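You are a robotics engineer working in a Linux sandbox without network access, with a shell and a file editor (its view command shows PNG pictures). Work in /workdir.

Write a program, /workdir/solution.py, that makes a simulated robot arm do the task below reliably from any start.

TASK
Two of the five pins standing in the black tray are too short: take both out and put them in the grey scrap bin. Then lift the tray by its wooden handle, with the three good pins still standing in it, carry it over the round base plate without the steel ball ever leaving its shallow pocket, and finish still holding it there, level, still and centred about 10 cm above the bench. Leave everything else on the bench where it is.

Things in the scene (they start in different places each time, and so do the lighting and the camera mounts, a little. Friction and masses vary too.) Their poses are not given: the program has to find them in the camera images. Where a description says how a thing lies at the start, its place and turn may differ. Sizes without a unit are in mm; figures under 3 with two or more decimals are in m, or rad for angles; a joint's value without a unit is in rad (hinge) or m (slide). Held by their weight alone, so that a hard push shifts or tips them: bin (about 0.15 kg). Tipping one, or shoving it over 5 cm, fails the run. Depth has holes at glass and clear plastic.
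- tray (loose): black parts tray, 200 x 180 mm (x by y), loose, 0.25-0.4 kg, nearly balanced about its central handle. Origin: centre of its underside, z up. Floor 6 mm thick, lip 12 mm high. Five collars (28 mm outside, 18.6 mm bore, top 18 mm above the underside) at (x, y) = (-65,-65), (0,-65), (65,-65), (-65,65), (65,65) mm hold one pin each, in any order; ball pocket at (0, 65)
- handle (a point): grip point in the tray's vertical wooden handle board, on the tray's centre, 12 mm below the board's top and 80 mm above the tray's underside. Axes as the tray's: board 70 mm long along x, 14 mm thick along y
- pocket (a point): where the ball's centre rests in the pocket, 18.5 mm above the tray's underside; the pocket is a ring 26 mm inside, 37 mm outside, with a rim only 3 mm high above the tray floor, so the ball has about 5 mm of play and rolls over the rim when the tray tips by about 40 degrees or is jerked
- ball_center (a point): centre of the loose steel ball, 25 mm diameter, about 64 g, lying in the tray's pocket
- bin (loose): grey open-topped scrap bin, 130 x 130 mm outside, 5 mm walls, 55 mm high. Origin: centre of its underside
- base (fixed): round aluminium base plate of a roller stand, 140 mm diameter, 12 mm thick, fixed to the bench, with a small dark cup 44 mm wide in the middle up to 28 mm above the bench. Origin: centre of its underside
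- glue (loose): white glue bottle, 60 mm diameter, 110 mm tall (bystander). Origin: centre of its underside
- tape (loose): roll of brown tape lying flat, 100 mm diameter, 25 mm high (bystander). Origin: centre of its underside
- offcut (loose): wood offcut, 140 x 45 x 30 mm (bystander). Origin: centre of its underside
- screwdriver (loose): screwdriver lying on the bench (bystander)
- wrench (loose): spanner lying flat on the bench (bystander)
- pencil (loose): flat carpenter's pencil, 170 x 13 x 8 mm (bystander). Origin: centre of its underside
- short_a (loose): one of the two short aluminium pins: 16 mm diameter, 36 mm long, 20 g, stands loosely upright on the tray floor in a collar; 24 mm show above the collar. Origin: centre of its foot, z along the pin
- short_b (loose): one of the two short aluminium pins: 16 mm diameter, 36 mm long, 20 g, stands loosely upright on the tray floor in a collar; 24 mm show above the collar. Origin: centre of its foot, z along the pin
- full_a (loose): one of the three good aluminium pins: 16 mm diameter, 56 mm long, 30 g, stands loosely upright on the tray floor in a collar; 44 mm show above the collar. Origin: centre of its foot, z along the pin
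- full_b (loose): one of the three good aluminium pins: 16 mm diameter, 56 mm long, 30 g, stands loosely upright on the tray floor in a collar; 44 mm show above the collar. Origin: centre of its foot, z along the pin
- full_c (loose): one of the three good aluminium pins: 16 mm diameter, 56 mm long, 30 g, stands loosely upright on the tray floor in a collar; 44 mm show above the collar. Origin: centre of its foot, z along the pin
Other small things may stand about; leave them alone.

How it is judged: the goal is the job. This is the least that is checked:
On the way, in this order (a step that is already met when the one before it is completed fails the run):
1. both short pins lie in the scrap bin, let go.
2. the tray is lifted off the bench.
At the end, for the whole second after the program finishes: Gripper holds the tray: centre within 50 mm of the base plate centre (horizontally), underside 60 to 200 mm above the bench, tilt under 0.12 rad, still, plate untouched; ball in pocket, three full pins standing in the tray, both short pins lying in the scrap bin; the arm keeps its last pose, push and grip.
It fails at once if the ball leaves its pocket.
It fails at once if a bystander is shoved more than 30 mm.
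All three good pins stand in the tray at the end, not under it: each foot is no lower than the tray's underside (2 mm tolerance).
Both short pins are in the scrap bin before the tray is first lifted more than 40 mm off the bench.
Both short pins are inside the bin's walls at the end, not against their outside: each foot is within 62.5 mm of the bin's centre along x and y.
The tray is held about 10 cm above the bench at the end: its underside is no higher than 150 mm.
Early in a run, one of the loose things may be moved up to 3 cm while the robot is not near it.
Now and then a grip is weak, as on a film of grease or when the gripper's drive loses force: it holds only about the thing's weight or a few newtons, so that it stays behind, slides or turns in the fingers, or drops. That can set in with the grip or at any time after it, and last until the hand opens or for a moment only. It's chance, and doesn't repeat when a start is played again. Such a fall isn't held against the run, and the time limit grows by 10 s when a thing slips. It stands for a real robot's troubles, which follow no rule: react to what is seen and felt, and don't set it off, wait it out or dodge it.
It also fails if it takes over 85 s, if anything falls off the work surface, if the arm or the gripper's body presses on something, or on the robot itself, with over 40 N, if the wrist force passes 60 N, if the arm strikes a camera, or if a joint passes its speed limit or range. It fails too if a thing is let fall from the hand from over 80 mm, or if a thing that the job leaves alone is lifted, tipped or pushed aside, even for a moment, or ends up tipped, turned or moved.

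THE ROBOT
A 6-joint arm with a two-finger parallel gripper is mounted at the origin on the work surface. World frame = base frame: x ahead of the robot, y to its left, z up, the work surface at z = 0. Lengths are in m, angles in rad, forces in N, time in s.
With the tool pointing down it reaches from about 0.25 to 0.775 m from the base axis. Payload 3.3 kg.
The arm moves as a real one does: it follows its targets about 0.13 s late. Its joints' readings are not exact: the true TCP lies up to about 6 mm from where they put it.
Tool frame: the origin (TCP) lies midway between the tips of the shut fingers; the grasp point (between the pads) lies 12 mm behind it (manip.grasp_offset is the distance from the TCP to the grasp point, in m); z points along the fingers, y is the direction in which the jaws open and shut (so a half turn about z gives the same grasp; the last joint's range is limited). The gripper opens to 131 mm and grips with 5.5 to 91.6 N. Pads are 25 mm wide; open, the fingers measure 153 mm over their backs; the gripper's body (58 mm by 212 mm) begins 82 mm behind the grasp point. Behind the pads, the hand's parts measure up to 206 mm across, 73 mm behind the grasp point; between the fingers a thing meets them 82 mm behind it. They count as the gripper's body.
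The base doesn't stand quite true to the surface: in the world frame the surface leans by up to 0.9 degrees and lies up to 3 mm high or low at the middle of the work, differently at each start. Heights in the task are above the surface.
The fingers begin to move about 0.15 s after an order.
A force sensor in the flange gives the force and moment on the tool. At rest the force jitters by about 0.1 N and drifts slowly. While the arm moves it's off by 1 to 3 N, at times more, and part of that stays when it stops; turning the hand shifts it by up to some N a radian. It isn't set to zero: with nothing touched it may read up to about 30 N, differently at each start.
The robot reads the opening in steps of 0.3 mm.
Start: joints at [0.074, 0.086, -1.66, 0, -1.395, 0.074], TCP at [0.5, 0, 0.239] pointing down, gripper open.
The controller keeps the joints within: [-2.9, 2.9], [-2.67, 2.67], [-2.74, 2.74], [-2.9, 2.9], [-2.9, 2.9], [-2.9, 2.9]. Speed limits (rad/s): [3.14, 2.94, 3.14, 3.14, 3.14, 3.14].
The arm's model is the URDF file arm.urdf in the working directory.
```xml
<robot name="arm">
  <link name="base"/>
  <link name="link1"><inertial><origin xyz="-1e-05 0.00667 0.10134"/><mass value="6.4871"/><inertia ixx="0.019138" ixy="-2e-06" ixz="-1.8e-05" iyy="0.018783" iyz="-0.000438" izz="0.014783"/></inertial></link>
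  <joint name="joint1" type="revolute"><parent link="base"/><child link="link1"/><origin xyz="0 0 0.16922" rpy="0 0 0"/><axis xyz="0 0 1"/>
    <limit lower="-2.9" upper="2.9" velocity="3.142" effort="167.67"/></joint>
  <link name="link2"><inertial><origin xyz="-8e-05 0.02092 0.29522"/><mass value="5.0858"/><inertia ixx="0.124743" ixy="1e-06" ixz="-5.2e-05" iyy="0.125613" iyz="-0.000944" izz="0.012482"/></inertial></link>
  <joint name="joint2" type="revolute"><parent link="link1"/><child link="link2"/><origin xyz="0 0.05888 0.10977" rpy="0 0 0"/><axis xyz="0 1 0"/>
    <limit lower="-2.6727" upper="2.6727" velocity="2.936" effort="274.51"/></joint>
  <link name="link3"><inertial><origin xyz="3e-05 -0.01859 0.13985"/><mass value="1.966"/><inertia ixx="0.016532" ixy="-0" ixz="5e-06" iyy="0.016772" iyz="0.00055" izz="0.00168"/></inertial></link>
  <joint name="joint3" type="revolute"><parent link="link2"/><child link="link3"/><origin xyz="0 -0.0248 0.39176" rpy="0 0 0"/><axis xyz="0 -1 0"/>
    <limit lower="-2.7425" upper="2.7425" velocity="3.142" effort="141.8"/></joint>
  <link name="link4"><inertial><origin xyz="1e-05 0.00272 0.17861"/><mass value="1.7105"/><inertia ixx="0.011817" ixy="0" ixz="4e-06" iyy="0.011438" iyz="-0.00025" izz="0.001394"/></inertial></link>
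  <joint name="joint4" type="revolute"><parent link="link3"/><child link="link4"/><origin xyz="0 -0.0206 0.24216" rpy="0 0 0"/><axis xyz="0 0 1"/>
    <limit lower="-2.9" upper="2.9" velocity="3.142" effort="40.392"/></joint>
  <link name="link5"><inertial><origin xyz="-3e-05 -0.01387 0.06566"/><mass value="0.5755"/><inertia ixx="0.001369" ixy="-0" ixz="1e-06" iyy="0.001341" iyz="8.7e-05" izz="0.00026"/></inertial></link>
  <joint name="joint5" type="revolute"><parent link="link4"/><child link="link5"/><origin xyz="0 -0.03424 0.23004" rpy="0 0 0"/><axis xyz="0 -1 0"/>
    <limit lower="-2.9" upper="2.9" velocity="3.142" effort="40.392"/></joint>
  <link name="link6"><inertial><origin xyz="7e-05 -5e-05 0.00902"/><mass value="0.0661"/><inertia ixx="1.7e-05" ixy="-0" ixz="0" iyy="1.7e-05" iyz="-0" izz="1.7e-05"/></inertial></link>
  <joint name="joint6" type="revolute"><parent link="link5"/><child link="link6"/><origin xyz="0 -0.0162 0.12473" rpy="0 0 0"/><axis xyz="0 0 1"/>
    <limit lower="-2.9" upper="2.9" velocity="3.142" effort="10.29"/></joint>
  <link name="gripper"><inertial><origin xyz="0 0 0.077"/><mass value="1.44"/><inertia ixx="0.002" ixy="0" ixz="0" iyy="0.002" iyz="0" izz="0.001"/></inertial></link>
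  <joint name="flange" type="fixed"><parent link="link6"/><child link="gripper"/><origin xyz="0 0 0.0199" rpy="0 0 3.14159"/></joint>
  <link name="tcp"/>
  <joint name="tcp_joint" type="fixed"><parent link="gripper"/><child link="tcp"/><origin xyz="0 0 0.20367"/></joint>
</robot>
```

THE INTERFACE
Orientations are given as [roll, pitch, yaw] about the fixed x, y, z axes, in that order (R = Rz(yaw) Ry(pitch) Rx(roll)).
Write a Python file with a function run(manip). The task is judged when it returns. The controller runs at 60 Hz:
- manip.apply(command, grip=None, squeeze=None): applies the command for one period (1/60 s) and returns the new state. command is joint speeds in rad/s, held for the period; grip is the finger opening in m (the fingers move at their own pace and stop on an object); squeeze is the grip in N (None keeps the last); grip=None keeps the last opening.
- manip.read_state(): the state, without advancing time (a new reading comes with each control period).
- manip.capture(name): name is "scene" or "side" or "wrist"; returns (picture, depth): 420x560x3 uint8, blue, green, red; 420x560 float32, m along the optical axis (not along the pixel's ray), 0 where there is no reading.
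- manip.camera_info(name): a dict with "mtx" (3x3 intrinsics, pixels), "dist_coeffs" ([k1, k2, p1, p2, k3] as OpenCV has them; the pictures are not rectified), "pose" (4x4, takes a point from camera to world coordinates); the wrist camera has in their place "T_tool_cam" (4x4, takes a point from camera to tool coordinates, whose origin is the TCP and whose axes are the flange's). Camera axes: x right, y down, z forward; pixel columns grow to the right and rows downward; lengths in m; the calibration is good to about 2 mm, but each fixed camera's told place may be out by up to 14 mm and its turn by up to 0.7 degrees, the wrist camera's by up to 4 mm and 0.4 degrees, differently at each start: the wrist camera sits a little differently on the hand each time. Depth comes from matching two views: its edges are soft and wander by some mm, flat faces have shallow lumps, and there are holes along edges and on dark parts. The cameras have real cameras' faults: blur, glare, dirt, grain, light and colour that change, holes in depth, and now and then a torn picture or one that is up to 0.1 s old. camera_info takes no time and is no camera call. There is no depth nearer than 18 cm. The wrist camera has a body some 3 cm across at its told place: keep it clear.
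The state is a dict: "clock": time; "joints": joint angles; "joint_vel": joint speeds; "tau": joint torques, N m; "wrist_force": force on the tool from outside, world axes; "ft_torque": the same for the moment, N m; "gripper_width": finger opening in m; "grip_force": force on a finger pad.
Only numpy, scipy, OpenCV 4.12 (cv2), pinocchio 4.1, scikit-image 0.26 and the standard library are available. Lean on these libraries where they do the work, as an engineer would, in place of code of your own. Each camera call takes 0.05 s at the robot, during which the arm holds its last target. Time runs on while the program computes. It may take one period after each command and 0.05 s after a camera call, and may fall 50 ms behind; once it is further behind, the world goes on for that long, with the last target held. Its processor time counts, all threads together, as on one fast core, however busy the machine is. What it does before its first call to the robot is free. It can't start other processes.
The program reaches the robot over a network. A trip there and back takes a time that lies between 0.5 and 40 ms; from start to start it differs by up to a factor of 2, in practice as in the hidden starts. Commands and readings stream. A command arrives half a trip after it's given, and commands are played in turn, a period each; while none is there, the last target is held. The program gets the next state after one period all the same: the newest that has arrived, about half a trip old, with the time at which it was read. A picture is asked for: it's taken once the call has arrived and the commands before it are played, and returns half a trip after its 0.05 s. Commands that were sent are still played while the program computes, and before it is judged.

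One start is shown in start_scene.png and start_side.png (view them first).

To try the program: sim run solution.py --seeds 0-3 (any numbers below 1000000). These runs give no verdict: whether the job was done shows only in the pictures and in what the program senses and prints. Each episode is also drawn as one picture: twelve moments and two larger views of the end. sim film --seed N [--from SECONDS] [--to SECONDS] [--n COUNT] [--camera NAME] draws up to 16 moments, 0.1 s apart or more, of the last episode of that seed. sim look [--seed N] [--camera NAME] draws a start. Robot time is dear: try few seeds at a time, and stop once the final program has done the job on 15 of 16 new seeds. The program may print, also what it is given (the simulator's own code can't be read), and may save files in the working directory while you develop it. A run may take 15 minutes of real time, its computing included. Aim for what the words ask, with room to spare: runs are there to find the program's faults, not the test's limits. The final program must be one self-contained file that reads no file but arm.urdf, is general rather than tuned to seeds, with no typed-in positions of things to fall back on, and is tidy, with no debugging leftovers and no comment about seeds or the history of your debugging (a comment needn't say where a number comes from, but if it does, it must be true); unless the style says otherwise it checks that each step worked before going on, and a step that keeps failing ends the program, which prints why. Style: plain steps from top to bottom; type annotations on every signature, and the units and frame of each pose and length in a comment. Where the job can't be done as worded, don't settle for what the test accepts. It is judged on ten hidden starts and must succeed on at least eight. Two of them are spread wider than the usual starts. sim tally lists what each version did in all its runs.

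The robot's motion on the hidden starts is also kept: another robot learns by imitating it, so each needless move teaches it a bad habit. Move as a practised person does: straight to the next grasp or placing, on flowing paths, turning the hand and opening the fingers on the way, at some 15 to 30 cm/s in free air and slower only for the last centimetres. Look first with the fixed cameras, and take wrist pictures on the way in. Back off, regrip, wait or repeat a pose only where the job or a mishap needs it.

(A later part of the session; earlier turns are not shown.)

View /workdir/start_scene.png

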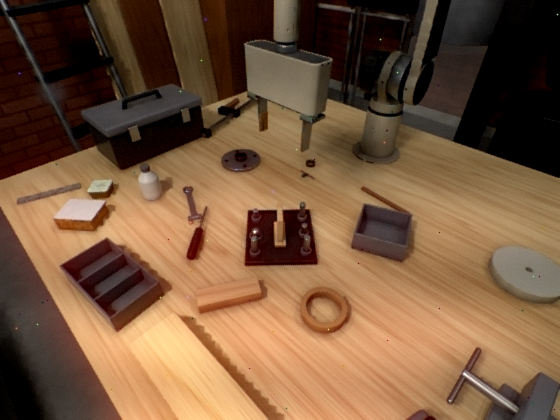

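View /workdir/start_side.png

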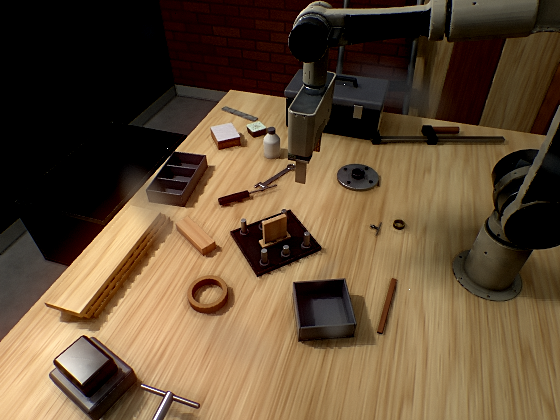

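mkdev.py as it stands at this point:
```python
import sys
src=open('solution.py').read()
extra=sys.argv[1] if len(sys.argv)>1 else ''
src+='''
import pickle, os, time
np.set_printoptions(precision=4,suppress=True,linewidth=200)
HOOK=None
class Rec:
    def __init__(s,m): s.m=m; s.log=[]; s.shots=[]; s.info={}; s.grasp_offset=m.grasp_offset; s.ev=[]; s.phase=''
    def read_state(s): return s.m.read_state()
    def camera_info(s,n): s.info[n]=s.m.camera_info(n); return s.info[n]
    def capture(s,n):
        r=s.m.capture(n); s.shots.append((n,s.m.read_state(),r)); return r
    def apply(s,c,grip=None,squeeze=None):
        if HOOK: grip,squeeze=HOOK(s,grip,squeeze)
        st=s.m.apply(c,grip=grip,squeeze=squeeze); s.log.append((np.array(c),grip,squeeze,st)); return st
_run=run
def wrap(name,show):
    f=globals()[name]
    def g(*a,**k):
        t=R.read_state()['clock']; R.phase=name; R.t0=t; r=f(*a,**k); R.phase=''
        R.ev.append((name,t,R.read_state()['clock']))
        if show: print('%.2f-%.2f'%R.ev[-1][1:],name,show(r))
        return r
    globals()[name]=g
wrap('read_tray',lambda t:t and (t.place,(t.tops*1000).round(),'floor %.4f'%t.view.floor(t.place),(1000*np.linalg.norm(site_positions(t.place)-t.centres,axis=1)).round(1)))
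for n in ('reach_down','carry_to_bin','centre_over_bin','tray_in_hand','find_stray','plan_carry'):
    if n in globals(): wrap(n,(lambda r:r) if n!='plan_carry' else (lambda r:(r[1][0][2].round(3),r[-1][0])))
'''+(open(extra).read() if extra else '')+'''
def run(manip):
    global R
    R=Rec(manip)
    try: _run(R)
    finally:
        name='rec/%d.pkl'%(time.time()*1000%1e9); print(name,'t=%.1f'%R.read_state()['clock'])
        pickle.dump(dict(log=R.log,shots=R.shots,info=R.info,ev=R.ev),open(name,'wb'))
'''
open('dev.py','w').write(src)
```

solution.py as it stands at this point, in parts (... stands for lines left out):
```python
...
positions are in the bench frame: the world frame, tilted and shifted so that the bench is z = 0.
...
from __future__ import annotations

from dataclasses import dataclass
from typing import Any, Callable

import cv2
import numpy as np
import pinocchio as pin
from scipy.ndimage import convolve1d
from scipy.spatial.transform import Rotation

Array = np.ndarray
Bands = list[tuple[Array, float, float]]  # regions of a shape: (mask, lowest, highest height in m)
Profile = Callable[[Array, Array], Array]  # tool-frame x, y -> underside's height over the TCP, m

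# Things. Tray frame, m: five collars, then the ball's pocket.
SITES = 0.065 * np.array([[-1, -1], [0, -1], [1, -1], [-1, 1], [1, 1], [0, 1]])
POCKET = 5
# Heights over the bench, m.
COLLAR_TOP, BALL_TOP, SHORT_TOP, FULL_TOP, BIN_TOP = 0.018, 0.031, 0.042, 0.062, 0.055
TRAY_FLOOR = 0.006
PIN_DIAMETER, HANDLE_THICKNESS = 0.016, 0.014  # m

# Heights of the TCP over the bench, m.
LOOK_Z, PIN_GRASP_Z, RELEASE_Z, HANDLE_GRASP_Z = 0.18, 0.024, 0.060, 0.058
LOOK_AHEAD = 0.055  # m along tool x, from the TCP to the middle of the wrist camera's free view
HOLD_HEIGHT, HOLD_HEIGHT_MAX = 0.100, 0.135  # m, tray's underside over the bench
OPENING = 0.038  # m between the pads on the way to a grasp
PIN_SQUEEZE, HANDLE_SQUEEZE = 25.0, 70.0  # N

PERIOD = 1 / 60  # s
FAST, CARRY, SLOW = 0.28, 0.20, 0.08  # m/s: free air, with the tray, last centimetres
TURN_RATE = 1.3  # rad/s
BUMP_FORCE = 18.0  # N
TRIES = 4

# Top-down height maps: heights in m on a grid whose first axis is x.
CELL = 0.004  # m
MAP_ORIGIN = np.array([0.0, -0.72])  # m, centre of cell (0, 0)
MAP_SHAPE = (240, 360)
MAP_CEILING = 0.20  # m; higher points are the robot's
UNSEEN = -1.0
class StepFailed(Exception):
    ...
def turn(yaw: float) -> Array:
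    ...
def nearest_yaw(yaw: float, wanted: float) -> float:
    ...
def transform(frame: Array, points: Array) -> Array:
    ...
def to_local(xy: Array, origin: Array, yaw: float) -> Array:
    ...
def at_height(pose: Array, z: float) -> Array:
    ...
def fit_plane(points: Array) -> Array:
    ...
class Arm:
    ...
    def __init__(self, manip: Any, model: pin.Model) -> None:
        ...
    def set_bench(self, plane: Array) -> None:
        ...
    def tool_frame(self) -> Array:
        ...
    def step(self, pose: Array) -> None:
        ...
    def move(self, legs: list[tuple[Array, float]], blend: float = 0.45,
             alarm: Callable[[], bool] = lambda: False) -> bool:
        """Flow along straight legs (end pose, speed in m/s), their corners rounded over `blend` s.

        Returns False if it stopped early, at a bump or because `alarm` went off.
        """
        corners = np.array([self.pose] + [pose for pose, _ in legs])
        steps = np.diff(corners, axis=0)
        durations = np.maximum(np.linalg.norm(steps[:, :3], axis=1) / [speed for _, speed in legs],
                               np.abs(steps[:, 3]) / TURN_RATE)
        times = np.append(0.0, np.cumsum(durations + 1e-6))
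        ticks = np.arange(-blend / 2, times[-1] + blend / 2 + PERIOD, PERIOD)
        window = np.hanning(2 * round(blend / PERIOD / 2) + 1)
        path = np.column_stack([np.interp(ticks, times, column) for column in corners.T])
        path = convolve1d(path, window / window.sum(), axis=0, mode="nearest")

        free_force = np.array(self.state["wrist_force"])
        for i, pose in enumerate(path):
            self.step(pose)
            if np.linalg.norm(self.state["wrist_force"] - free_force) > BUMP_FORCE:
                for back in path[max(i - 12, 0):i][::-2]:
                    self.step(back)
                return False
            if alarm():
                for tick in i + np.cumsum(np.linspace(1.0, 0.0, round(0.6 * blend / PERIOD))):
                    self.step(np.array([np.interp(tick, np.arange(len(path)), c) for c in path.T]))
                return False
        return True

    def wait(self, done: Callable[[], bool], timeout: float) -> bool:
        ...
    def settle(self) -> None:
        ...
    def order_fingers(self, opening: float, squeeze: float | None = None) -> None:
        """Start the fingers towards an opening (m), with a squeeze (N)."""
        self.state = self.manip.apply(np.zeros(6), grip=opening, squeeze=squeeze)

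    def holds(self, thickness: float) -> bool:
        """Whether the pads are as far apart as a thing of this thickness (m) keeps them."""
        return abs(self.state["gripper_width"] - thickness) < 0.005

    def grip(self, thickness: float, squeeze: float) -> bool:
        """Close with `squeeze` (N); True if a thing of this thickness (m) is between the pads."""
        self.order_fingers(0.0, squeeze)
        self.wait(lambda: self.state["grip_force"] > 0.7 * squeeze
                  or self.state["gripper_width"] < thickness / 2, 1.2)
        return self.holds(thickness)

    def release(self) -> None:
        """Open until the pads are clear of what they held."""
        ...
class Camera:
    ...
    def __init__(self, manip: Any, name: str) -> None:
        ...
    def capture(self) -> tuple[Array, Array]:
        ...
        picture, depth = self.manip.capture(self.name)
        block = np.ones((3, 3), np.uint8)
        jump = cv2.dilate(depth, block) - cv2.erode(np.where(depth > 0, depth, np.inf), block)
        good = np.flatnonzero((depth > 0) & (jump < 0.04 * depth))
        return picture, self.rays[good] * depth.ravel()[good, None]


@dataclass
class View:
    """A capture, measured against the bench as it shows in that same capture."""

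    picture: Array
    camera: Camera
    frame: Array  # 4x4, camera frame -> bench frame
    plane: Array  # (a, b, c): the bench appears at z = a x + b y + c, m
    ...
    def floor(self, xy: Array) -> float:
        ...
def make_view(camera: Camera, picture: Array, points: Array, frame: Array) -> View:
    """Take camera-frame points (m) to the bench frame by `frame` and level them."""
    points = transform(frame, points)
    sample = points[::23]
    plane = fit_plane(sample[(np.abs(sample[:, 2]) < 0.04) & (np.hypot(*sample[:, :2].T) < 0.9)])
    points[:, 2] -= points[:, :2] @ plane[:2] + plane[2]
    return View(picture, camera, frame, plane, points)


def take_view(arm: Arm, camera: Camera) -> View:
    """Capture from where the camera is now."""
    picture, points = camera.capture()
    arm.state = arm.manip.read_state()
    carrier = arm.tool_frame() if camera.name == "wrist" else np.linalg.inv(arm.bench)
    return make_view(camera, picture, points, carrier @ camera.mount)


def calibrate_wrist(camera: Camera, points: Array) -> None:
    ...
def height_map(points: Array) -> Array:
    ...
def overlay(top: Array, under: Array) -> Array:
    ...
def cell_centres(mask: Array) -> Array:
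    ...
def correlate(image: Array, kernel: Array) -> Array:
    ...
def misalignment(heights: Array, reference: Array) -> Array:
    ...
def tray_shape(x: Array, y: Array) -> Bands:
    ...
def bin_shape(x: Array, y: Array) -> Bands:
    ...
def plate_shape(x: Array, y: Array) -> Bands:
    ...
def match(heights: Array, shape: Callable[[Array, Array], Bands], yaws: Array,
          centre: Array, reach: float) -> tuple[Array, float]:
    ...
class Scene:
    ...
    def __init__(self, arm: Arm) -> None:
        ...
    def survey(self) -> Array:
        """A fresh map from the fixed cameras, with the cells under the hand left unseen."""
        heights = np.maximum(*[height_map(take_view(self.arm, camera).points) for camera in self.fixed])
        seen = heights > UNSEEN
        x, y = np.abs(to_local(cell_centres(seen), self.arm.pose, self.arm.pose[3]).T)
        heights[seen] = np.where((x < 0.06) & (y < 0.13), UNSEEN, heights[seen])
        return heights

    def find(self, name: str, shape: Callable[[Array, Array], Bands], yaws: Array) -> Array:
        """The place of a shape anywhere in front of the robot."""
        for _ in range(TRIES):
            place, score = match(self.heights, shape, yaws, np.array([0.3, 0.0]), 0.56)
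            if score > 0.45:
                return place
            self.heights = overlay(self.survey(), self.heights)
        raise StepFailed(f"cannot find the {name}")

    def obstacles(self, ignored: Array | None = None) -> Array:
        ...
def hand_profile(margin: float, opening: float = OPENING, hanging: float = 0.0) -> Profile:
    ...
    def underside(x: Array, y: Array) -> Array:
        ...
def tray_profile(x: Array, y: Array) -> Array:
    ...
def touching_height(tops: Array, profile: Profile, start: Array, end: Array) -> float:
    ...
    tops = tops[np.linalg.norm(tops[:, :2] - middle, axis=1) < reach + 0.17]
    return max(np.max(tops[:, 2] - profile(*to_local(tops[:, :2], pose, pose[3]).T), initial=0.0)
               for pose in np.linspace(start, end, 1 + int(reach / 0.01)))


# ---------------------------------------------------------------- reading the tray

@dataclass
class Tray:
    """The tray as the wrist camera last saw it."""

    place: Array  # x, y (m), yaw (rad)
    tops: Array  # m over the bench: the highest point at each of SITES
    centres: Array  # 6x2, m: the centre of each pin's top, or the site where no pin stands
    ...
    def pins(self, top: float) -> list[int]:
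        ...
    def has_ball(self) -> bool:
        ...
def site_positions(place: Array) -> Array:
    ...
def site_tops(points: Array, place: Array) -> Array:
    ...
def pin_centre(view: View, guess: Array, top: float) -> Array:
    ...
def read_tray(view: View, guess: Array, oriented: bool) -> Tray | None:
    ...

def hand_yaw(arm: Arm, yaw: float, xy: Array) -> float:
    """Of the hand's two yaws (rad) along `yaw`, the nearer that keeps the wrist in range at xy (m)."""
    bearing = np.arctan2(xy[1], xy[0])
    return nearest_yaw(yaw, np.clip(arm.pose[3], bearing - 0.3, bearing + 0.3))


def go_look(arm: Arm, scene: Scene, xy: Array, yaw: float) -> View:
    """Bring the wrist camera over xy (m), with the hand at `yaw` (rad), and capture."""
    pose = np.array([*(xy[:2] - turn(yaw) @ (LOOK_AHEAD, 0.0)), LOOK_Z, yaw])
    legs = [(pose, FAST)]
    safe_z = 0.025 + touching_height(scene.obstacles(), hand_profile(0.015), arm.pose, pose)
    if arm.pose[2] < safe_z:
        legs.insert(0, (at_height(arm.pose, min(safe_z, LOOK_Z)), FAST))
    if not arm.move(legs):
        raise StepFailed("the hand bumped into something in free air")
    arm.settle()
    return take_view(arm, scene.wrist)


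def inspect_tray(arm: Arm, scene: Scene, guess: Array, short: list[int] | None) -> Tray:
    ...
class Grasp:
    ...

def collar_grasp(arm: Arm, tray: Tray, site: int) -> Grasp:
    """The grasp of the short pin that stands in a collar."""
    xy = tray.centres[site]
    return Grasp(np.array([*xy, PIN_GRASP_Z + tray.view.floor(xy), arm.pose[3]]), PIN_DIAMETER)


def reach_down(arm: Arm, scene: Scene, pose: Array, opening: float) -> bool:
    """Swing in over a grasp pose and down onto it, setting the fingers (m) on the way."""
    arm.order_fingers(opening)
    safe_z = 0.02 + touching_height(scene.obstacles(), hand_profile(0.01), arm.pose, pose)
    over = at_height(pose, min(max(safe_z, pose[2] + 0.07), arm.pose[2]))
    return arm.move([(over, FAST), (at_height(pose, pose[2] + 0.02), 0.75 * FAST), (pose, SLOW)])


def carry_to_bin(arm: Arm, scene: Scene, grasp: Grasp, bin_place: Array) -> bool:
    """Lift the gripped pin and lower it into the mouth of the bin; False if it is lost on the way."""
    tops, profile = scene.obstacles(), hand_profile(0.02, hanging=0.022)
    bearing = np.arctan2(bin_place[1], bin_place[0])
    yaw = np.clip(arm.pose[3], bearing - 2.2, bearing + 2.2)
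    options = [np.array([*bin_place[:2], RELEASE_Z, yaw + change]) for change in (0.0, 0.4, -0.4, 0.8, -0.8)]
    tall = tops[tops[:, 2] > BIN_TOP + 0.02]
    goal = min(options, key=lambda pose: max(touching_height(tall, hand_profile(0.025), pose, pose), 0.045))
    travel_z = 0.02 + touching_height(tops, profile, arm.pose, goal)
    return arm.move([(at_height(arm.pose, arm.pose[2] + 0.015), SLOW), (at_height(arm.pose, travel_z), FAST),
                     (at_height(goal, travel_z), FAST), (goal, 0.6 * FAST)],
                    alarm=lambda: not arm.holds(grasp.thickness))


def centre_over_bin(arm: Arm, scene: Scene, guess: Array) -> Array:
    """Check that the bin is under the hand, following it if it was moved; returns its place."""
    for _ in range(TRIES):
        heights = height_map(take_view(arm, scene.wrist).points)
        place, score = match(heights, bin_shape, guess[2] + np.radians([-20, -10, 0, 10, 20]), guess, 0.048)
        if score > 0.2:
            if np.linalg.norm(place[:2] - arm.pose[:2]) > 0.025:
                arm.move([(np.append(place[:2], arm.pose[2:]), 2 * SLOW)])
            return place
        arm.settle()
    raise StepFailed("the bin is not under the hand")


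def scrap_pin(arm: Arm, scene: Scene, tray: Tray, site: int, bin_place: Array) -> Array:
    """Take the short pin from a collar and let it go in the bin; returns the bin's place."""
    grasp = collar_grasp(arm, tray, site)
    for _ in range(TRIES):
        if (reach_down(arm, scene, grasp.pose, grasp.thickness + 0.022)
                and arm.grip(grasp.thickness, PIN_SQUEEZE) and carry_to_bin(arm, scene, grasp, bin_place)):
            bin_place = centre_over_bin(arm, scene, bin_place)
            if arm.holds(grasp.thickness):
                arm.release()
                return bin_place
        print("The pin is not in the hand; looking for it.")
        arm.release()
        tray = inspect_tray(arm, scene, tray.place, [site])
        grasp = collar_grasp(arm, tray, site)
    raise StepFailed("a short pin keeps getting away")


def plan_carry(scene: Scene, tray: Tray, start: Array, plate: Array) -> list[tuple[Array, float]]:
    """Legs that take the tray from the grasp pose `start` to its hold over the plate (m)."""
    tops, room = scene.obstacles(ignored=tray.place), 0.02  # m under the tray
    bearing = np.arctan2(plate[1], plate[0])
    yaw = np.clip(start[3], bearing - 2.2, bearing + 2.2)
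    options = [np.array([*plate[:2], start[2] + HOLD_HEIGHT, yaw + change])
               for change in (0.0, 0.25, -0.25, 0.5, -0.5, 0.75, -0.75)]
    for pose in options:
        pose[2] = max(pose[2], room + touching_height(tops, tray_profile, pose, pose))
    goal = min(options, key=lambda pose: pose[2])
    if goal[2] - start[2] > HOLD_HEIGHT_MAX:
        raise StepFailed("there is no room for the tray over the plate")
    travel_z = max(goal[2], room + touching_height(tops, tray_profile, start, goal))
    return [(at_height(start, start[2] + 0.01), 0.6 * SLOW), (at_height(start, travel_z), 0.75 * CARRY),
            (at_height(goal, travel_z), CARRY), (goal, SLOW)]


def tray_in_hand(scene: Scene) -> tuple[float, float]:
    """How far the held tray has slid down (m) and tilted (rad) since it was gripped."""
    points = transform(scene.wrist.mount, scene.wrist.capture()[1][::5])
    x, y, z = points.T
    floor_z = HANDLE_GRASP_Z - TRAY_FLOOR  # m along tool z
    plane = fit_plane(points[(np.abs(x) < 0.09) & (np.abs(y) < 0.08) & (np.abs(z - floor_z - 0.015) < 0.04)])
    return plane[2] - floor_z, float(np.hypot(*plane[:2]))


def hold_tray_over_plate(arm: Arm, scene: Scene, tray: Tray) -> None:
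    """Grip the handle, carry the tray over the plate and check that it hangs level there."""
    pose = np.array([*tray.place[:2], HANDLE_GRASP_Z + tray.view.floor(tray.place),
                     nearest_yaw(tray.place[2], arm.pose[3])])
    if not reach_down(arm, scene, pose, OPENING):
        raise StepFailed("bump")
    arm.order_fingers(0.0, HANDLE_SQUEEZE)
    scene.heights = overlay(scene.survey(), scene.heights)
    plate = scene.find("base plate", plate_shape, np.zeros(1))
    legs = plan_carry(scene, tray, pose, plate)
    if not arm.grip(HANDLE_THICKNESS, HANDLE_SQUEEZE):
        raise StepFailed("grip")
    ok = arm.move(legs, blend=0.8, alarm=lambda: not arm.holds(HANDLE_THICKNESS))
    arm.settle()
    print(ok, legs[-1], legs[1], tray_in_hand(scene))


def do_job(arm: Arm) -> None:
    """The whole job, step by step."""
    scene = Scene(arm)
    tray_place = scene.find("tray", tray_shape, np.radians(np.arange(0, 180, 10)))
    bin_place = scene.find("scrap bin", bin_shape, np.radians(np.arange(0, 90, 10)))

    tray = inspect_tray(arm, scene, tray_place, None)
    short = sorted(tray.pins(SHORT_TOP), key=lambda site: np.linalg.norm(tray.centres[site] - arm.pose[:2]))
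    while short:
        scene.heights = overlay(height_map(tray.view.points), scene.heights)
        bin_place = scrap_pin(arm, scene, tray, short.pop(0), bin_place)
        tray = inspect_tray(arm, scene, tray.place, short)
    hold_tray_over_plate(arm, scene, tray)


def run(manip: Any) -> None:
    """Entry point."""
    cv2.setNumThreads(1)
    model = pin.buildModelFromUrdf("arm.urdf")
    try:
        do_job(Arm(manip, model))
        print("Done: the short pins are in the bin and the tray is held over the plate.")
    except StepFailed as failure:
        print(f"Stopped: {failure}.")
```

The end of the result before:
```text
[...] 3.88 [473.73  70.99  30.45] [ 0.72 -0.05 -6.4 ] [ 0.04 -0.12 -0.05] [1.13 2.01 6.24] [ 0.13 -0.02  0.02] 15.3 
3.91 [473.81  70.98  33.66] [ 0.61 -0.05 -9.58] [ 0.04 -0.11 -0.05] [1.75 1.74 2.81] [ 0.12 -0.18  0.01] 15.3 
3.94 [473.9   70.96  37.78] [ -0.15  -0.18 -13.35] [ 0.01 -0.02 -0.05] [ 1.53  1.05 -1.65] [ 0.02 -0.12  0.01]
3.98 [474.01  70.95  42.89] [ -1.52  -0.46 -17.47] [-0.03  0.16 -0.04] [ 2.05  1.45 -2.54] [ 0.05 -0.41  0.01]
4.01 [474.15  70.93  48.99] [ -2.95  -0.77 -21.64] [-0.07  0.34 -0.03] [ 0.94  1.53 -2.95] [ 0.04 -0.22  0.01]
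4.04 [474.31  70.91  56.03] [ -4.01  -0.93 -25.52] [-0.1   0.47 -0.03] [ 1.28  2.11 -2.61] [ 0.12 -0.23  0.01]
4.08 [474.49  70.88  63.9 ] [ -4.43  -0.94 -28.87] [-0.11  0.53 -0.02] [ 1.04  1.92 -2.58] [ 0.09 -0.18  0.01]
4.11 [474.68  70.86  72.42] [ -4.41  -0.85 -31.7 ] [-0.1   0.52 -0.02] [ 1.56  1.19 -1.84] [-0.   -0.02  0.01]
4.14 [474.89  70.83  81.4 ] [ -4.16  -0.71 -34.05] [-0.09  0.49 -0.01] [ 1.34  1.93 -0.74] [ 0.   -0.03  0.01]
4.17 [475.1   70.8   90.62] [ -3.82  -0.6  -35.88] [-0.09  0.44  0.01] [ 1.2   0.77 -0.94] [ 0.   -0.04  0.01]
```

```bash
cd /workdir; cat > ed.py <<'E'
s=open('solution.py').read()
def rep(a,b):
    global s
    assert s.count(a)==1,(s.count(a),a); s=s.replace(a,b)
rep('''FAST, CARRY, SLOW = 0.28, 0.20, 0.08  # m/s: free air, with the tray, last centimetres
''','''FAST, CARRY = 0.28, 0.20  # m/s in free air: empty or with a pin, and with the tray
SLOW, CREEP = 0.08, 0.05  # m/s: the last centimetres before a grasp, and the first after it
''')
rep('''        path = convolve1d(path, window / window.sum(), axis=0, mode="nearest")
''','''        path = convolve1d(path, window / window.sum(), axis=0, mode="nearest")
        under_way = np.linalg.norm(path[:, None] - corners[[0, -1]], axis=2).min(axis=1) > 5e-5
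        path = np.vstack([path[under_way], corners[-1]])
''')
rep('''    def grip(self, thickness: float, squeeze: float) -> bool:
        """Close with `squeeze` (N); True if a thing of this thickness (m) is between the pads."""
        self.order_fingers(0.0, squeeze)
''','''    def grip(self, thickness: float, squeeze: float, meanwhile: Callable[[], None]) -> bool:
        """Close with `squeeze` (N); True if a thing of this thickness (m) is between the pads."""
        self.order_fingers(0.0, squeeze)
        meanwhile()
''')
rep('''    points = transform(frame, points)
    sample''','''    points = transform(frame, points)
    sample''')
rep('''    carrier = arm.tool_frame() if camera.name == "wrist" else np.linalg.inv(arm.bench)
    return make_view(camera, picture, points, carrier @ camera.mount)
''','''    if camera.name != "wrist":
        return make_view(camera, picture, points, np.linalg.inv(arm.bench) @ camera.mount)
    x, y, z = transform(camera.mount, points).T
    on_fingers = (z < 0.03) & (np.abs(x) < 0.025)
    return make_view(camera, picture, points[~on_fingers], arm.tool_frame() @ camera.mount)
'''.replace("x, y, z =","x, _, z ="))
rep('''        heights[seen] = np.where((x < 0.06) & (y < 0.13), UNSEEN, heights[seen])
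        return heights
''','''        heights[seen] = np.where((x < 0.06) & (y < 0.13), UNSEEN, heights[seen])
        return heights

    def refresh(self) -> None:
        """Bring the map up to date with the fixed cameras."""
        self.heights = overlay(self.survey(), self.heights)
''')
rep('''            self.heights = overlay(self.survey(), self.heights)
        raise''','''            self.refresh()
        raise''')
i=s.index('@dataclass\nclass Grasp'); j=s.index('def run(')
s=s[:i]+'''def reach_down(arm: Arm, scene: Scene, pose: Array, opening: float) -> bool:
    """Swing in over a grasp pose and down onto it, setting the opening (m) on the way."""
    arm.order_fingers(opening)
    safe_z = 0.02 + touching_height(scene.obstacles(), hand_profile(0.01), arm.pose, pose)
    over = at_height(pose, min(max(safe_z, pose[2] + 0.07), arm.pose[2]))
    return arm.move([(over, FAST), (at_height(pose, pose[2] + 0.02), 0.75 * FAST), (pose, SLOW)])


# ---------------------------------------------------------------- steps: the short pins

@dataclass
class Grasp:
    """How to take a short pin."""

    pose: Array  # x, y, z (m), yaw (rad)
    thickness: float  # m between the pads once they hold it
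    opening: float  # m between the pads on the way in


@dataclass
class Bin:
    """The scrap bin."""

    place: Array  # x, y (m), yaw (rad)
    avoid: Array  # x, y (m): the next pin goes in on the side away from this point
    pins: int = 0

    def locate(self, heights: Array, least_score: float) -> bool:
        """Update the place from a map; False if the bin does not show well enough in it."""
        yaws = self.place[2] + np.radians([-20, -10, 0, 10, 20])
        place, score = match(heights, bin_shape, yaws, self.place, 0.044)
        if score >= least_score:
            self.place = place
        return score >= least_score

    def spot(self) -> Array:
        """Where (x, y in m) to let the next pin go."""
        away = self.place[:2] - self.avoid
        return self.place[:2] + 0.018 * turn(np.arctan2(away[1], away[0]))[:, 0]

    def offset(self, xy: Array) -> Array:
        """How far (m) Nx2 points (m) lie from the centre, along the worse of the bin's axes."""
        return np.abs(to_local(xy, self.place, self.place[2])).max(axis=-1)


def carry_to_bin(arm: Arm, scene: Scene, grasp: Grasp, scrap: Bin) -> bool:
    """Lift the gripped pin and lower it into the mouth of the bin; False if it is lost on the way."""
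    scrap.locate(scene.heights, 0.45)
    tops = scene.obstacles()
    tall = tops[tops[:, 2] > BIN_TOP + 0.02]
    options = [np.array([*scrap.spot(), RELEASE_Z, yaw]) for yaw in carrying_yaws(arm, scrap.place)]
    goal = min(options, key=lambda pose: max(touching_height(tall, hand_profile(0.02), pose, pose), 0.045))
    travel_z = 0.02 + touching_height(tops, hand_profile(0.02, hanging=0.022), arm.pose, goal)
    return arm.move([(at_height(arm.pose, arm.pose[2] + 0.018), CREEP), (at_height(arm.pose, travel_z), FAST),
                     (at_height(goal, travel_z), FAST), (goal, 0.6 * FAST)],
                    alarm=lambda: not arm.holds(grasp.thickness))


def centre_over_bin(arm: Arm, scene: Scene, scrap: Bin) -> None:
    """Check that the bin is under the hand, and follow it if it was moved."""
    for _ in range(TRIES):
        if scrap.locate(height_map(take_view(arm, scene.wrist).points), 0.2):
            if scrap.offset(arm.pose[:2]) > 0.036:
                arm.move([(np.append(scrap.spot(), arm.pose[2:]), 2 * SLOW)])
            return
        arm.settle()
    raise StepFailed("the bin is not under the hand")


def new_lumps(heights: Array, before: Array) -> list[Array]:
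    """The pin-sized lumps in a map that were not there before, each as Nx3 cell tops (m)."""
    rise = heights - cv2.dilate(before, np.ones((3, 3), np.uint8))
    risen = (rise > 0.006) & (rise < 0.05) & (heights > 0.009)
    risen = cv2.morphologyEx(risen.astype(np.uint8), cv2.MORPH_OPEN, np.ones((2, 2), np.uint8), anchor=(0, 0)) 
    count, labels, stats, _ = cv2.connectedComponentsWithStats(risen)
    lumps = [np.c_[cell_centres(labels == i), heights[labels == i]] for i in range(1, count)
             if 9 <= stats[i, cv2.CC_STAT_AREA] <= 110]
    return [lump for lump in lumps if lump[:, 2].max() < 0.056 and np.ptp(lump[:, :2], axis=0).max() < 0.075]


def stray_grasp(arm: Arm, view: View, lump: Array) -> Grasp | None:
    """The grasp with most room for the pin that makes this lump; None if it is no pin."""
    to_lump = np.linalg.norm(view.points[:, :2] - lump[:, :2].mean(0), axis=1)
    near = view.points[to_lump < 0.13][::2]
    on_lump = KDTree(lump[:, :2]).query(near[:, :2], distance_upper_bound=0.02)[0]
    top = np.percentile(near[on_lump < CELL, 2], 92)
    crest = near[(on_lump < CELL) & (np.abs(near[:, 2] - top) < 0.006), :2]
    (x, y), sides, angle = cv2.minAreaRect(crest.astype(np.float32))
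    axis = np.radians(angle if sides[0] > sides[1] else angle + 90)
    if top > 0.033 and max(sides) < 0.026:  # it stands
        xy = pin_centre(view, np.array([x, y]), top)
        z, ways = top - 0.018, [(arm.pose[3] + change, PIN_DIAMETER) for change in (0.0, 0.8, -0.8, 1.57)]
    elif 0.012 < top < 0.042 and 0.016 < max(sides) < 0.046 and min(sides) < 0.024:  # it lies
        xy = np.array([x, y])
        z, ways = top - 0.013, [(axis, PIN_DIAMETER), (axis + np.pi / 2, SHORT_LENGTH)]
    else:
        return None
    around = near[(on_lump > 0.007) & (near[:, 2] > z)]
    grasps = []
    for yaw, thickness in ways:
        pose = np.array([*xy, z, hand_yaw(arm, yaw, xy)])
        opening = thickness + 0.012
        pose[2] = max(z, touching_height(around, hand_profile(0.0, opening), pose, pose))
        grasps.append(Grasp(pose, thickness, opening))
    best = min(grasps, key=lambda grasp: grasp.pose[2])
    best.pose[2] = min(best.pose[2], top - 0.009) + view.floor(xy)
    return best


def find_stray(arm: Arm, scene: Scene, before: Array, scrap: Bin) -> Grasp | None:
    """Look for the pin that left the hand: its grasp, or None if it fell into the bin."""
    places = [arm.pose[:2].copy()]
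    for look in range(TRIES + 1):
        if not places:
            break
        xy = places.pop(0)
        if scrap.offset(xy) < 0.09:
            xy = scrap.place[:2]
        view = go_look(arm, scene, xy, arm.pose[3])
        heights = height_map(view.points)
        bin_seen = scrap.locate(heights, 0.5)
        lumps = [lump for lump in new_lumps(heights, before) if scrap.offset(lump[:, :2].mean(0)) > 0.068]
        for lump in sorted(lumps, key=len, reverse=True):
            grasp = stray_grasp(arm, view, lump)
            if grasp is not None:
                return grasp
        if bin_seen and count_in_bin(view, scrap) > scrap.pins:
            return None
        if look == 0:
            lumps = [lump[:, :2].mean(0) for lump in new_lumps(scene.survey(), before)]
            places = sorted([xy for xy in lumps if 0.25 < np.linalg.norm(xy) < 0.78] + [scrap.place[:2]],
                            key=lambda xy: np.linalg.norm(xy - arm.pose[:2]))
    raise StepFailed("cannot find the pin that was dropped")


def count_in_bin(view: View, scrap: Bin) -> int:
    """How many pins show on the floor of the bin."""
    return 0


def scrap_pin(arm: Arm, scene: Scene, tray: Tray, site: int, scrap: Bin) -> None:
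    """Take the short pin from a collar and let it go in the bin."""
    xy = tray.centres[site]
    grasp = Grasp(np.array([*xy, PIN_GRASP_Z + tray.view.floor(xy), arm.pose[3]]), PIN_DIAMETER, OPENING)
    tray_map = height_map(tray.view.points[(np.linalg.norm(tray.view.points[:, :2] - xy, axis=1) > 0.016)
                                           | (tray.view.points[:, 2] < COLLAR_TOP)])
    before = None
    for _ in range(TRIES):
        scene.heights = overlay(tray_map, scene.heights)
        gripped = (reach_down(arm, scene, grasp.pose, grasp.opening)
                   and arm.grip(grasp.thickness, PIN_SQUEEZE, scene.refresh))
        if before is None:
            before = overlay(tray_map, scene.heights)
        if gripped and carry_to_bin(arm, scene, grasp, scrap):
            centre_over_bin(arm, scene, scrap)
            if arm.holds(grasp.thickness):
                arm.release()
                break
        print("The pin is not in the hand; looking for it.")
        arm.release()
        grasp = find_stray(arm, scene, before, scrap)
        if grasp is None:
            break
    else:
        raise StepFailed("a short pin keeps getting away")
    scrap.pins, scrap.avoid = scrap.pins + 1, arm.pose[:2]


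# ---------------------------------------------------------------- steps: the tray

def plan_carry(arm: Arm, scene: Scene, tray: Tray, plate: Array) -> list[tuple[Array, float]]:
    """Legs that take the gripped tray from the bench to its hold over the plate (x, y in m)."""
    start, tops, room = arm.pose, scene.obstacles(ignored=tray.place), 0.02  # m under the tray
    options = [np.array([*plate[:2], start[2] + HOLD_HEIGHT, yaw]) for yaw in carrying_yaws(arm, plate)]
    for pose in options:
        pose[2] = max(pose[2], room + touching_height(tops, tray_profile, pose, pose))
    goal = min(options, key=lambda pose: pose[2] + 0.015 * abs(pose[3] - start[3]))
    if goal[2] - start[2] > HOLD_HEIGHT_MAX:
        raise StepFailed("there is no room for the tray over the plate")
    travel_z = max(goal[2], room + touching_height(tops, tray_profile, start, goal))
    return [(at_height(start, start[2] + 0.025), CREEP), (at_height(start, travel_z), 0.75 * CARRY),
            (at_height(goal, travel_z), CARRY), (goal, SLOW)]


def tray_in_hand(scene: Scene) -> tuple[float, float]:
    """How far the held tray has slid down (m) and tilted (rad) since it was gripped."""
    points = transform(scene.wrist.mount, scene.wrist.capture()[1][::5])
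    x, y, z = points.T
    floor_z = HANDLE_GRASP_Z - TRAY_FLOOR  # m along tool z
    plane = fit_plane(points[(np.abs(x) < 0.09) & (np.abs(y) < 0.08) & (np.abs(z - floor_z - 0.015) < 0.04)])
    return float(plane[2] - floor_z), float(np.hypot(*plane[:2]))


def carry_tray(arm: Arm, scene: Scene, tray: Tray) -> bool:
    """Carry the gripped tray over the plate; True if it hangs there level and still."""
    start = arm.pose
    legs = plan_carry(arm, scene, tray, scene.find("base plate", plate_shape, np.zeros(1)))
    lift_checked = False

    def slipping() -> bool:
        nonlocal lift_checked
        if not arm.holds(HANDLE_THICKNESS):
            return True
        if lift_checked or arm.pose[2] < start[2] + 0.022:
            return False
        lift_checked = True
        slide, tilt = tray_in_hand(scene)
        return slide > 0.006 or tilt > 0.05

    if not arm.move(legs, blend=0.8, alarm=slipping):
        return False
    arm.settle()
    slide, tilt = tray_in_hand(scene)
    return arm.holds(HANDLE_THICKNESS) and slide < 0.015 and tilt < 0.06


def set_tray_down(arm: Arm, scene: Scene, tray: Tray, grasp_pose: Array) -> None:
    """Take a tray that has slipped in the fingers back to where it was gripped."""
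    slide, _ = tray_in_hand(scene)
    goal = at_height(grasp_pose, grasp_pose[2] + max(slide, 0.0))
    legs = [(goal, SLOW)]
    if np.linalg.norm(arm.pose[:2] - goal[:2]) > 0.01:
        tops = scene.obstacles(ignored=tray.place)
        travel_z = max(arm.pose[2], 0.02 + slide + touching_height(tops, tray_profile, arm.pose, goal))
        legs[:0] = [(at_height(arm.pose, travel_z), SLOW), (at_height(goal, travel_z), CARRY),
                    (at_height(goal, goal[2] + 0.02), 0.75 * CARRY)]
    arm.move(legs, blend=0.8, alarm=lambda: not arm.holds(HANDLE_THICKNESS))
    arm.settle()


def hold_tray_over_plate(arm: Arm, scene: Scene, tray: Tray) -> None:
    """Grip the handle and carry the tray over the plate, with a new grip if it slips."""
    for _ in range(TRIES):
        pose = np.array([*tray.place[:2], HANDLE_GRASP_Z + tray.view.floor(tray.place),
                         nearest_yaw(tray.place[2], arm.pose[3])])
        if reach_down(arm, scene, pose, OPENING) and arm.grip(HANDLE_THICKNESS, HANDLE_SQUEEZE, scene.refresh):
            if carry_tray(arm, scene, tray):
                return
            if arm.holds(HANDLE_THICKNESS):
                set_tray_down(arm, scene, tray, pose)
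        print("The tray is not held well; gripping it again.")
        arm.release()
        tray = inspect_tray(arm, scene, np.append(arm.pose[:2], tray.place[2] + arm.pose[3] - pose[3]), [])
    raise StepFailed("the tray keeps slipping")


def do_job(arm: Arm) -> None:
    """The whole job, step by step."""
    scene = Scene(arm)
    tray_place = scene.find("tray", tray_shape, np.radians(np.arange(0, 180, 10)))
    scrap = Bin(scene.find("scrap bin", bin_shape, np.radians(np.arange(0, 90, 10))), tray_place[:2])

    tray = inspect_tray(arm, scene, tray_place, None)
    short = sorted(tray.pins(SHORT_TOP), key=lambda site: np.linalg.norm(tray.centres[site] - arm.pose[:2]))
    while short:
        scrap_pin(arm, scene, tray, short.pop(0), scrap)
        tray = inspect_tray(arm, scene, tray.place, short)
    hold_tray_over_plate(arm, scene, tray)


'''+s[j:]
rep('''def go_look(''','''def carrying_yaws(arm: Arm, xy: Array) -> Array:
    """Yaws (rad) the hand may have on arriving at xy (m), the least turn first."""
    bearing = np.arctan2(xy[1], xy[0])
    return np.clip(arm.pose[3] + 0.25 * np.array([0, 1, -1, 2, -2, 3, -3]), bearing - 2.6, bearing + 2.6)


def go_look(''')
rep("from scipy.spatial.transform","from scipy.spatial import KDTree\nfrom scipy.spatial.transform")
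rep("PIN_DIAMETER, HANDLE_THICKNESS = 0.016, 0.014","PIN_DIAMETER, SHORT_LENGTH, HANDLE_THICKNESS = 0.016, 0.036, 0.014")
rep('''    risen = cv2.morphologyEx(risen.astype(np.uint8), cv2.MORPH_OPEN, np.ones((2, 2), np.uint8), anchor=(0, 0)) 
''','''    risen = binary_opening(risen, np.ones((2, 2))).astype(np.uint8)
''')
rep("import convolve1d","import binary_opening, convolve1d")
open('solution.py','w').write(s)
E
python3 ed.py
python3 - <<'E'
s=open('/workdir/mkdev.py').read()
s=s.replace("for n in ('reach_down'","""_loc=Bin.locate
def loc(s,h,l):
    r=_loc(s,h,l); print('   %.2f bin'%R.read_state()['clock'],r,s.place,'%.2f'%match(h,bin_shape,s.place[2:],s.place,0.004)[1]); return r
Bin.locate=loc
for n in ('reach_down'""").replace("'centre_over_bin',","").replace("'reach_down',","")
open('/workdir/mkdev.py','w').write(s)
E
python3 mkdev.py; sim run dev.py --seeds 2-7 | grep -v drawn
```

```text
seed 2: ran (19.44 s, 0.42 s of it while the program computed)
  peaks (forces smoothed over 0.04 s; joint_speed as a share of its limit): {'wrist_N': 4.93, 'joint_speed': 0.44}
  printed:
    1.68-1.68 read_tray (array([ 0.6225,  0.0098, -2.4532]), array([63., 63., 43., 63., 43., 32.]), 'floor 0.0010', array([0.3, 0.3, 0.2, 0.1, 0.4, 3.3]))
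       3.33 bin True [ 0.452  -0.252   0.1745] 0.56
    3.33-5.50 carry_to_bin True
       5.57 bin True [ 0.456  -0.248   0.1745] 0.53
    7.63-7.63 read_tray (array([ 0.6204,  0.0103, -2.4536]), array([63., 64., 18., 63., 43., 32.]), 'floor 0.0009', array([0.3, 0.3, 1.7, 0.3, 0.4, 1.8]))
       9.28 bin True [ 0.452  -0.256   0.1745] 0.50
    9.28-11.09 carry_to_bin True
       11.16 bin True [ 0.456  -0.244   0.1745] 0.42
    13.09-13.09 read_tray (array([ 0.6194,  0.0104, -2.467 ]), array([64., 64., 18., 64., 18., 32.]), 'floor 0.0009', array([0.2, 0.1, 3.7, 0.3, 3.1, 2.3]))
    14.55-14.55 plan_carry (np.float64(0.159), array([0.388 , 0.264 , 0.1589, 0.6746]))
    15.22-15.28 tray_in_hand (0.00048209968533844544, 0.0028589513667674825)
    18.02-18.07 tray_in_hand (0.0004970157658523225, 0.002581087032685491)
    Done: the short pins are in the bin and the tray is held over the plate.
    rec/214740411.pkl t=18.1
seed 3: ran (24.0 s, 0.36 s of it while the program computed)
  peaks (forces smoothed over 0.04 s; joint_speed as a share of its limit): {'wrist_N': 5.81, 'joint_speed': 0.47}
  printed:
    1.99-2.04 read_tray (array([0.6162, 0.0467, 2.026 ]), array([43., 63., 63., 43., 62., 31.]), 'floor -0.0001', array([0.3, 0.3, 0.2, 0.4, 0.3, 1.4]))
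       3.84 bin True [ 0.364  -0.412   1.3963] 0.65
    3.84-6.47 carry_to_bin True
       6.55 bin True [ 0.376  -0.408   1.2217] 0.48
    9.68-9.72 read_tray (array([0.6158, 0.0464, 2.019 ]), array([43., 63., 63., 18., 63., 31.]), 'floor 0.0001', array([0.2, 0.5, 0.2, 2.7, 0.5, 2.8]))
       11.53 bin True [ 0.364  -0.416   1.2217] 0.60
    11.53-14.43 carry_to_bin True
       14.51 bin True [ 0.376  -0.408   1.2217] 0.53
    17.52-17.52 read_tray (array([0.615 , 0.0465, 2.0189]), array([19., 63., 63., 19., 63., 31.]), 'floor 0.0001', array([1.8, 0.5, 0. , 1.8, 0.5, 1.8]))
    18.99-18.99 plan_carry (np.float64(0.158), array([ 0.352 ,  0.308 ,  0.1581, -1.1227]))
    19.66-19.73 tray_in_hand (0.0009793839898155424, 0.002269023411640655)
    22.62-22.69 tray_in_hand (0.0009942458514278635, 0.002057533952048562)
    Done: the short pins are in the bin and the tray is held over the plate.
    rec/214744718.pkl t=22.7
seed 4: ran (22.62 s, 0.41 s of it while the program computed)
  peaks (forces smoothed over 0.04 s; joint_speed as a share of its limit): {'wrist_N': 5.42, 'joint_speed': 0.55}
  printed:
    1.71-1.71 read_tray (array([ 0.5719, -0.0992,  0.7168]), array([63., 63., 43., 63., 44., 31.]), 'floor 0.0007', array([0.6, 0.4, 0.4, 0.3, 0.3, 1.7]))
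       3.55 bin True [0.464  0.372  1.3963] 0.95
    3.55-6.12 carry_to_bin True
       6.18 bin True [0.468  0.368  1.3963] 0.52
    9.14-9.14 read_tray (array([ 0.5699, -0.0991,  0.7407]), array([62., 63., 43., 63., 19., 31.]), 'floor 0.0003', array([0.2, 0.1, 0.1, 0.3, 4.4, 3.2]))
       10.98 bin True [0.464  0.372  1.3963] 0.93
    10.98-13.85 carry_to_bin True
       13.92 bin True [0.468  0.368  1.3963] 0.51
    16.73-16.73 read_tray (array([ 0.5667, -0.0978,  0.7503]), array([63., 63., 18., 63., 18., 31.]), 'floor 0.0003', array([0.4, 0.2, 1.6, 0.4, 2.8, 2.8]))
    18.17-18.17 plan_carry (np.float64(0.158), array([ 0.496 , -0.344 ,  0.1583,  0.7503]))
    18.83-18.90 tray_in_hand (0.0009569537450648188, 0.0028078624588785102)
    21.18-21.26 tray_in_hand (0.000947220109821241, 0.0034166700235838893)
    Done: the short pins are in the bin and the tray is held over the plate.
    rec/214742984.pkl t=21.3
seed 5: ran (24.04 s, 0.43 s of it while the program computed)
  peaks (forces smoothed over 0.04 s; joint_speed as a share of its limit): {'wrist_N': 5.73, 'joint_speed': 0.35}
  printed:
    1.72-1.77 read_tray (array([0.5307, 0.084 , 0.6183]), array([43., 43., 63., 63., 64., 31.]), 'floor -0.0003', array([0.2, 0.2, 0.1, 0.2, 0.2, 0.8]))
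       3.36 bin True [0.536 0.456 0.   ] 0.99
    3.36-6.54 carry_to_bin True
       6.62 bin True [ 0.508   0.468  -0.1745] 0.38
    9.23-9.28 read_tray (array([0.5297, 0.0836, 0.6017]), array([18., 43., 64., 63., 63., 32.]), 'floor -0.0004', array([3.4, 0.3, 0.2, 0.2, 0.1, 1.2]))
       10.93 bin True [0.508 0.472 0.   ] 0.88
    10.93-14.02 carry_to_bin True
       14.09 bin True [ 0.512   0.464  -0.1745] 0.47
    16.70-16.70 read_tray (array([0.5284, 0.0841, 0.5915]), array([18., 18., 64., 63., 63., 31.]), 'floor -0.0003', array([0.6, 0.4, 0.2, 0.5, 0.3, 1. ]))
    18.17-18.17 plan_carry (np.float64(0.175), array([ 0.56  , -0.388 ,  0.1577,  0.3415]))
    18.83-18.91 tray_in_hand (0.00033315037095501404, 0.004920216553218252)
    22.59-22.67 tray_in_hand (0.0003735525446448909, 0.005165928474772438)
    Done: the short pins are in the bin and the tray is held over the plate.
    rec/214744196.pkl t=22.7
seed 6: ran (24.07 s, 0.35 s of it while the program computed)
  peaks (forces smoothed over 0.04 s; joint_speed as a share of its limit): {'wrist_N': 5.88, 'joint_speed': 0.27}
  printed:
    1.52-1.57 read_tray (array([ 0.5442, -0.0849,  0.2256]), array([43., 63., 43., 63., 63., 31.]), 'floor 0.0001', array([0.3, 0.4, 0.5, 0.3, 0.4, 1.4]))
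       3.17 bin True [0.508 0.448 0.   ] 0.97
    3.17-6.89 carry_to_bin True
       6.97 bin True [0.536 0.44  0.   ] 0.61
    10.12-10.12 read_tray (array([ 0.5435, -0.0848,  0.2158]), array([18., 63., 43., 63., 64., 32.]), 'floor -0.0001', array([1.3, 0.5, 0.5, 0.4, 0.3, 0.7]))
       11.97 bin True [0.532 0.444 0.   ] 0.99
    11.97-15.22 carry_to_bin True
       15.30 bin True [0.536 0.44  0.   ] 0.49
    18.29-18.29 read_tray (array([ 0.5416, -0.0835,  0.2142]), array([18., 63., 18., 63., 63., 31.]), 'floor 0.0003', array([1.6, 0.5, 1.6, 0.3, 0.5, 1.8]))
    19.74-19.74 plan_carry (np.float64(0.158), array([ 0.4   , -0.272 ,  0.1583,  0.2142]))
    20.41-20.49 tray_in_hand (0.0009194338732403939, 0.00520843801360237)
    22.69-22.77 tray_in_hand (0.0009353494051367664, 0.004697886420962692)
    Done: the short pins are in the bin and the tray is held over the plate.
    rec/214770829.pkl t=22.8
seed 7: ran (20.62 s, 0.35 s of it while the program computed)
  peaks (forces smoothed over 0.04 s; joint_speed as a share of its limit): {'wrist_N': 5.07, 'joint_speed': 0.44}
  printed:
    1.95-1.95 read_tray (array([ 0.5879, -0.0037,  2.0284]), array([64., 64., 44., 63., 43., 32.]), 'floor 0.0008', array([0.5, 0.2, 0.8, 0.7, 0.8, 0. ]))
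       3.58 bin True [ 0.56   -0.268   1.2217] 0.75
    3.58-5.88 carry_to_bin True
       5.94 bin True [ 0.552  -0.264   1.2217] 0.42
    8.21-8.21 read_tray (array([ 0.5865, -0.0042,  2.0298]), array([64., 64., 43., 64., 18., 32.]), 'floor 0.0007', array([0.5, 0.1, 0.6, 1. , 1.6, 1.5]))
       9.84 bin True [ 0.548  -0.268   1.2217] 0.77
    9.84-12.56 carry_to_bin True
       12.62 bin True [ 0.552  -0.264   1.2217] 0.46
    14.76-14.76 read_tray (array([ 0.586 , -0.0043,  2.037 ]), array([64., 63., 18., 64., 18., 32.]), 'floor 0.0003', array([0.4, 0.4, 1.3, 0.8, 2. , 2.3]))
    16.21-16.21 plan_carry (np.float64(0.158), array([ 0.508 ,  0.244 ,  0.1583, -1.1046]))
    16.88-16.94 tray_in_hand (-0.0008281041840211834, 0.006959476496587728)
    19.24-19.31 tray_in_hand (-0.0008408319717699009, 0.006980440804466518)
    Done: the short pins are in the bin and the tray is held over the plate.
    rec/214770097.pkl t=19.3
6 run
```

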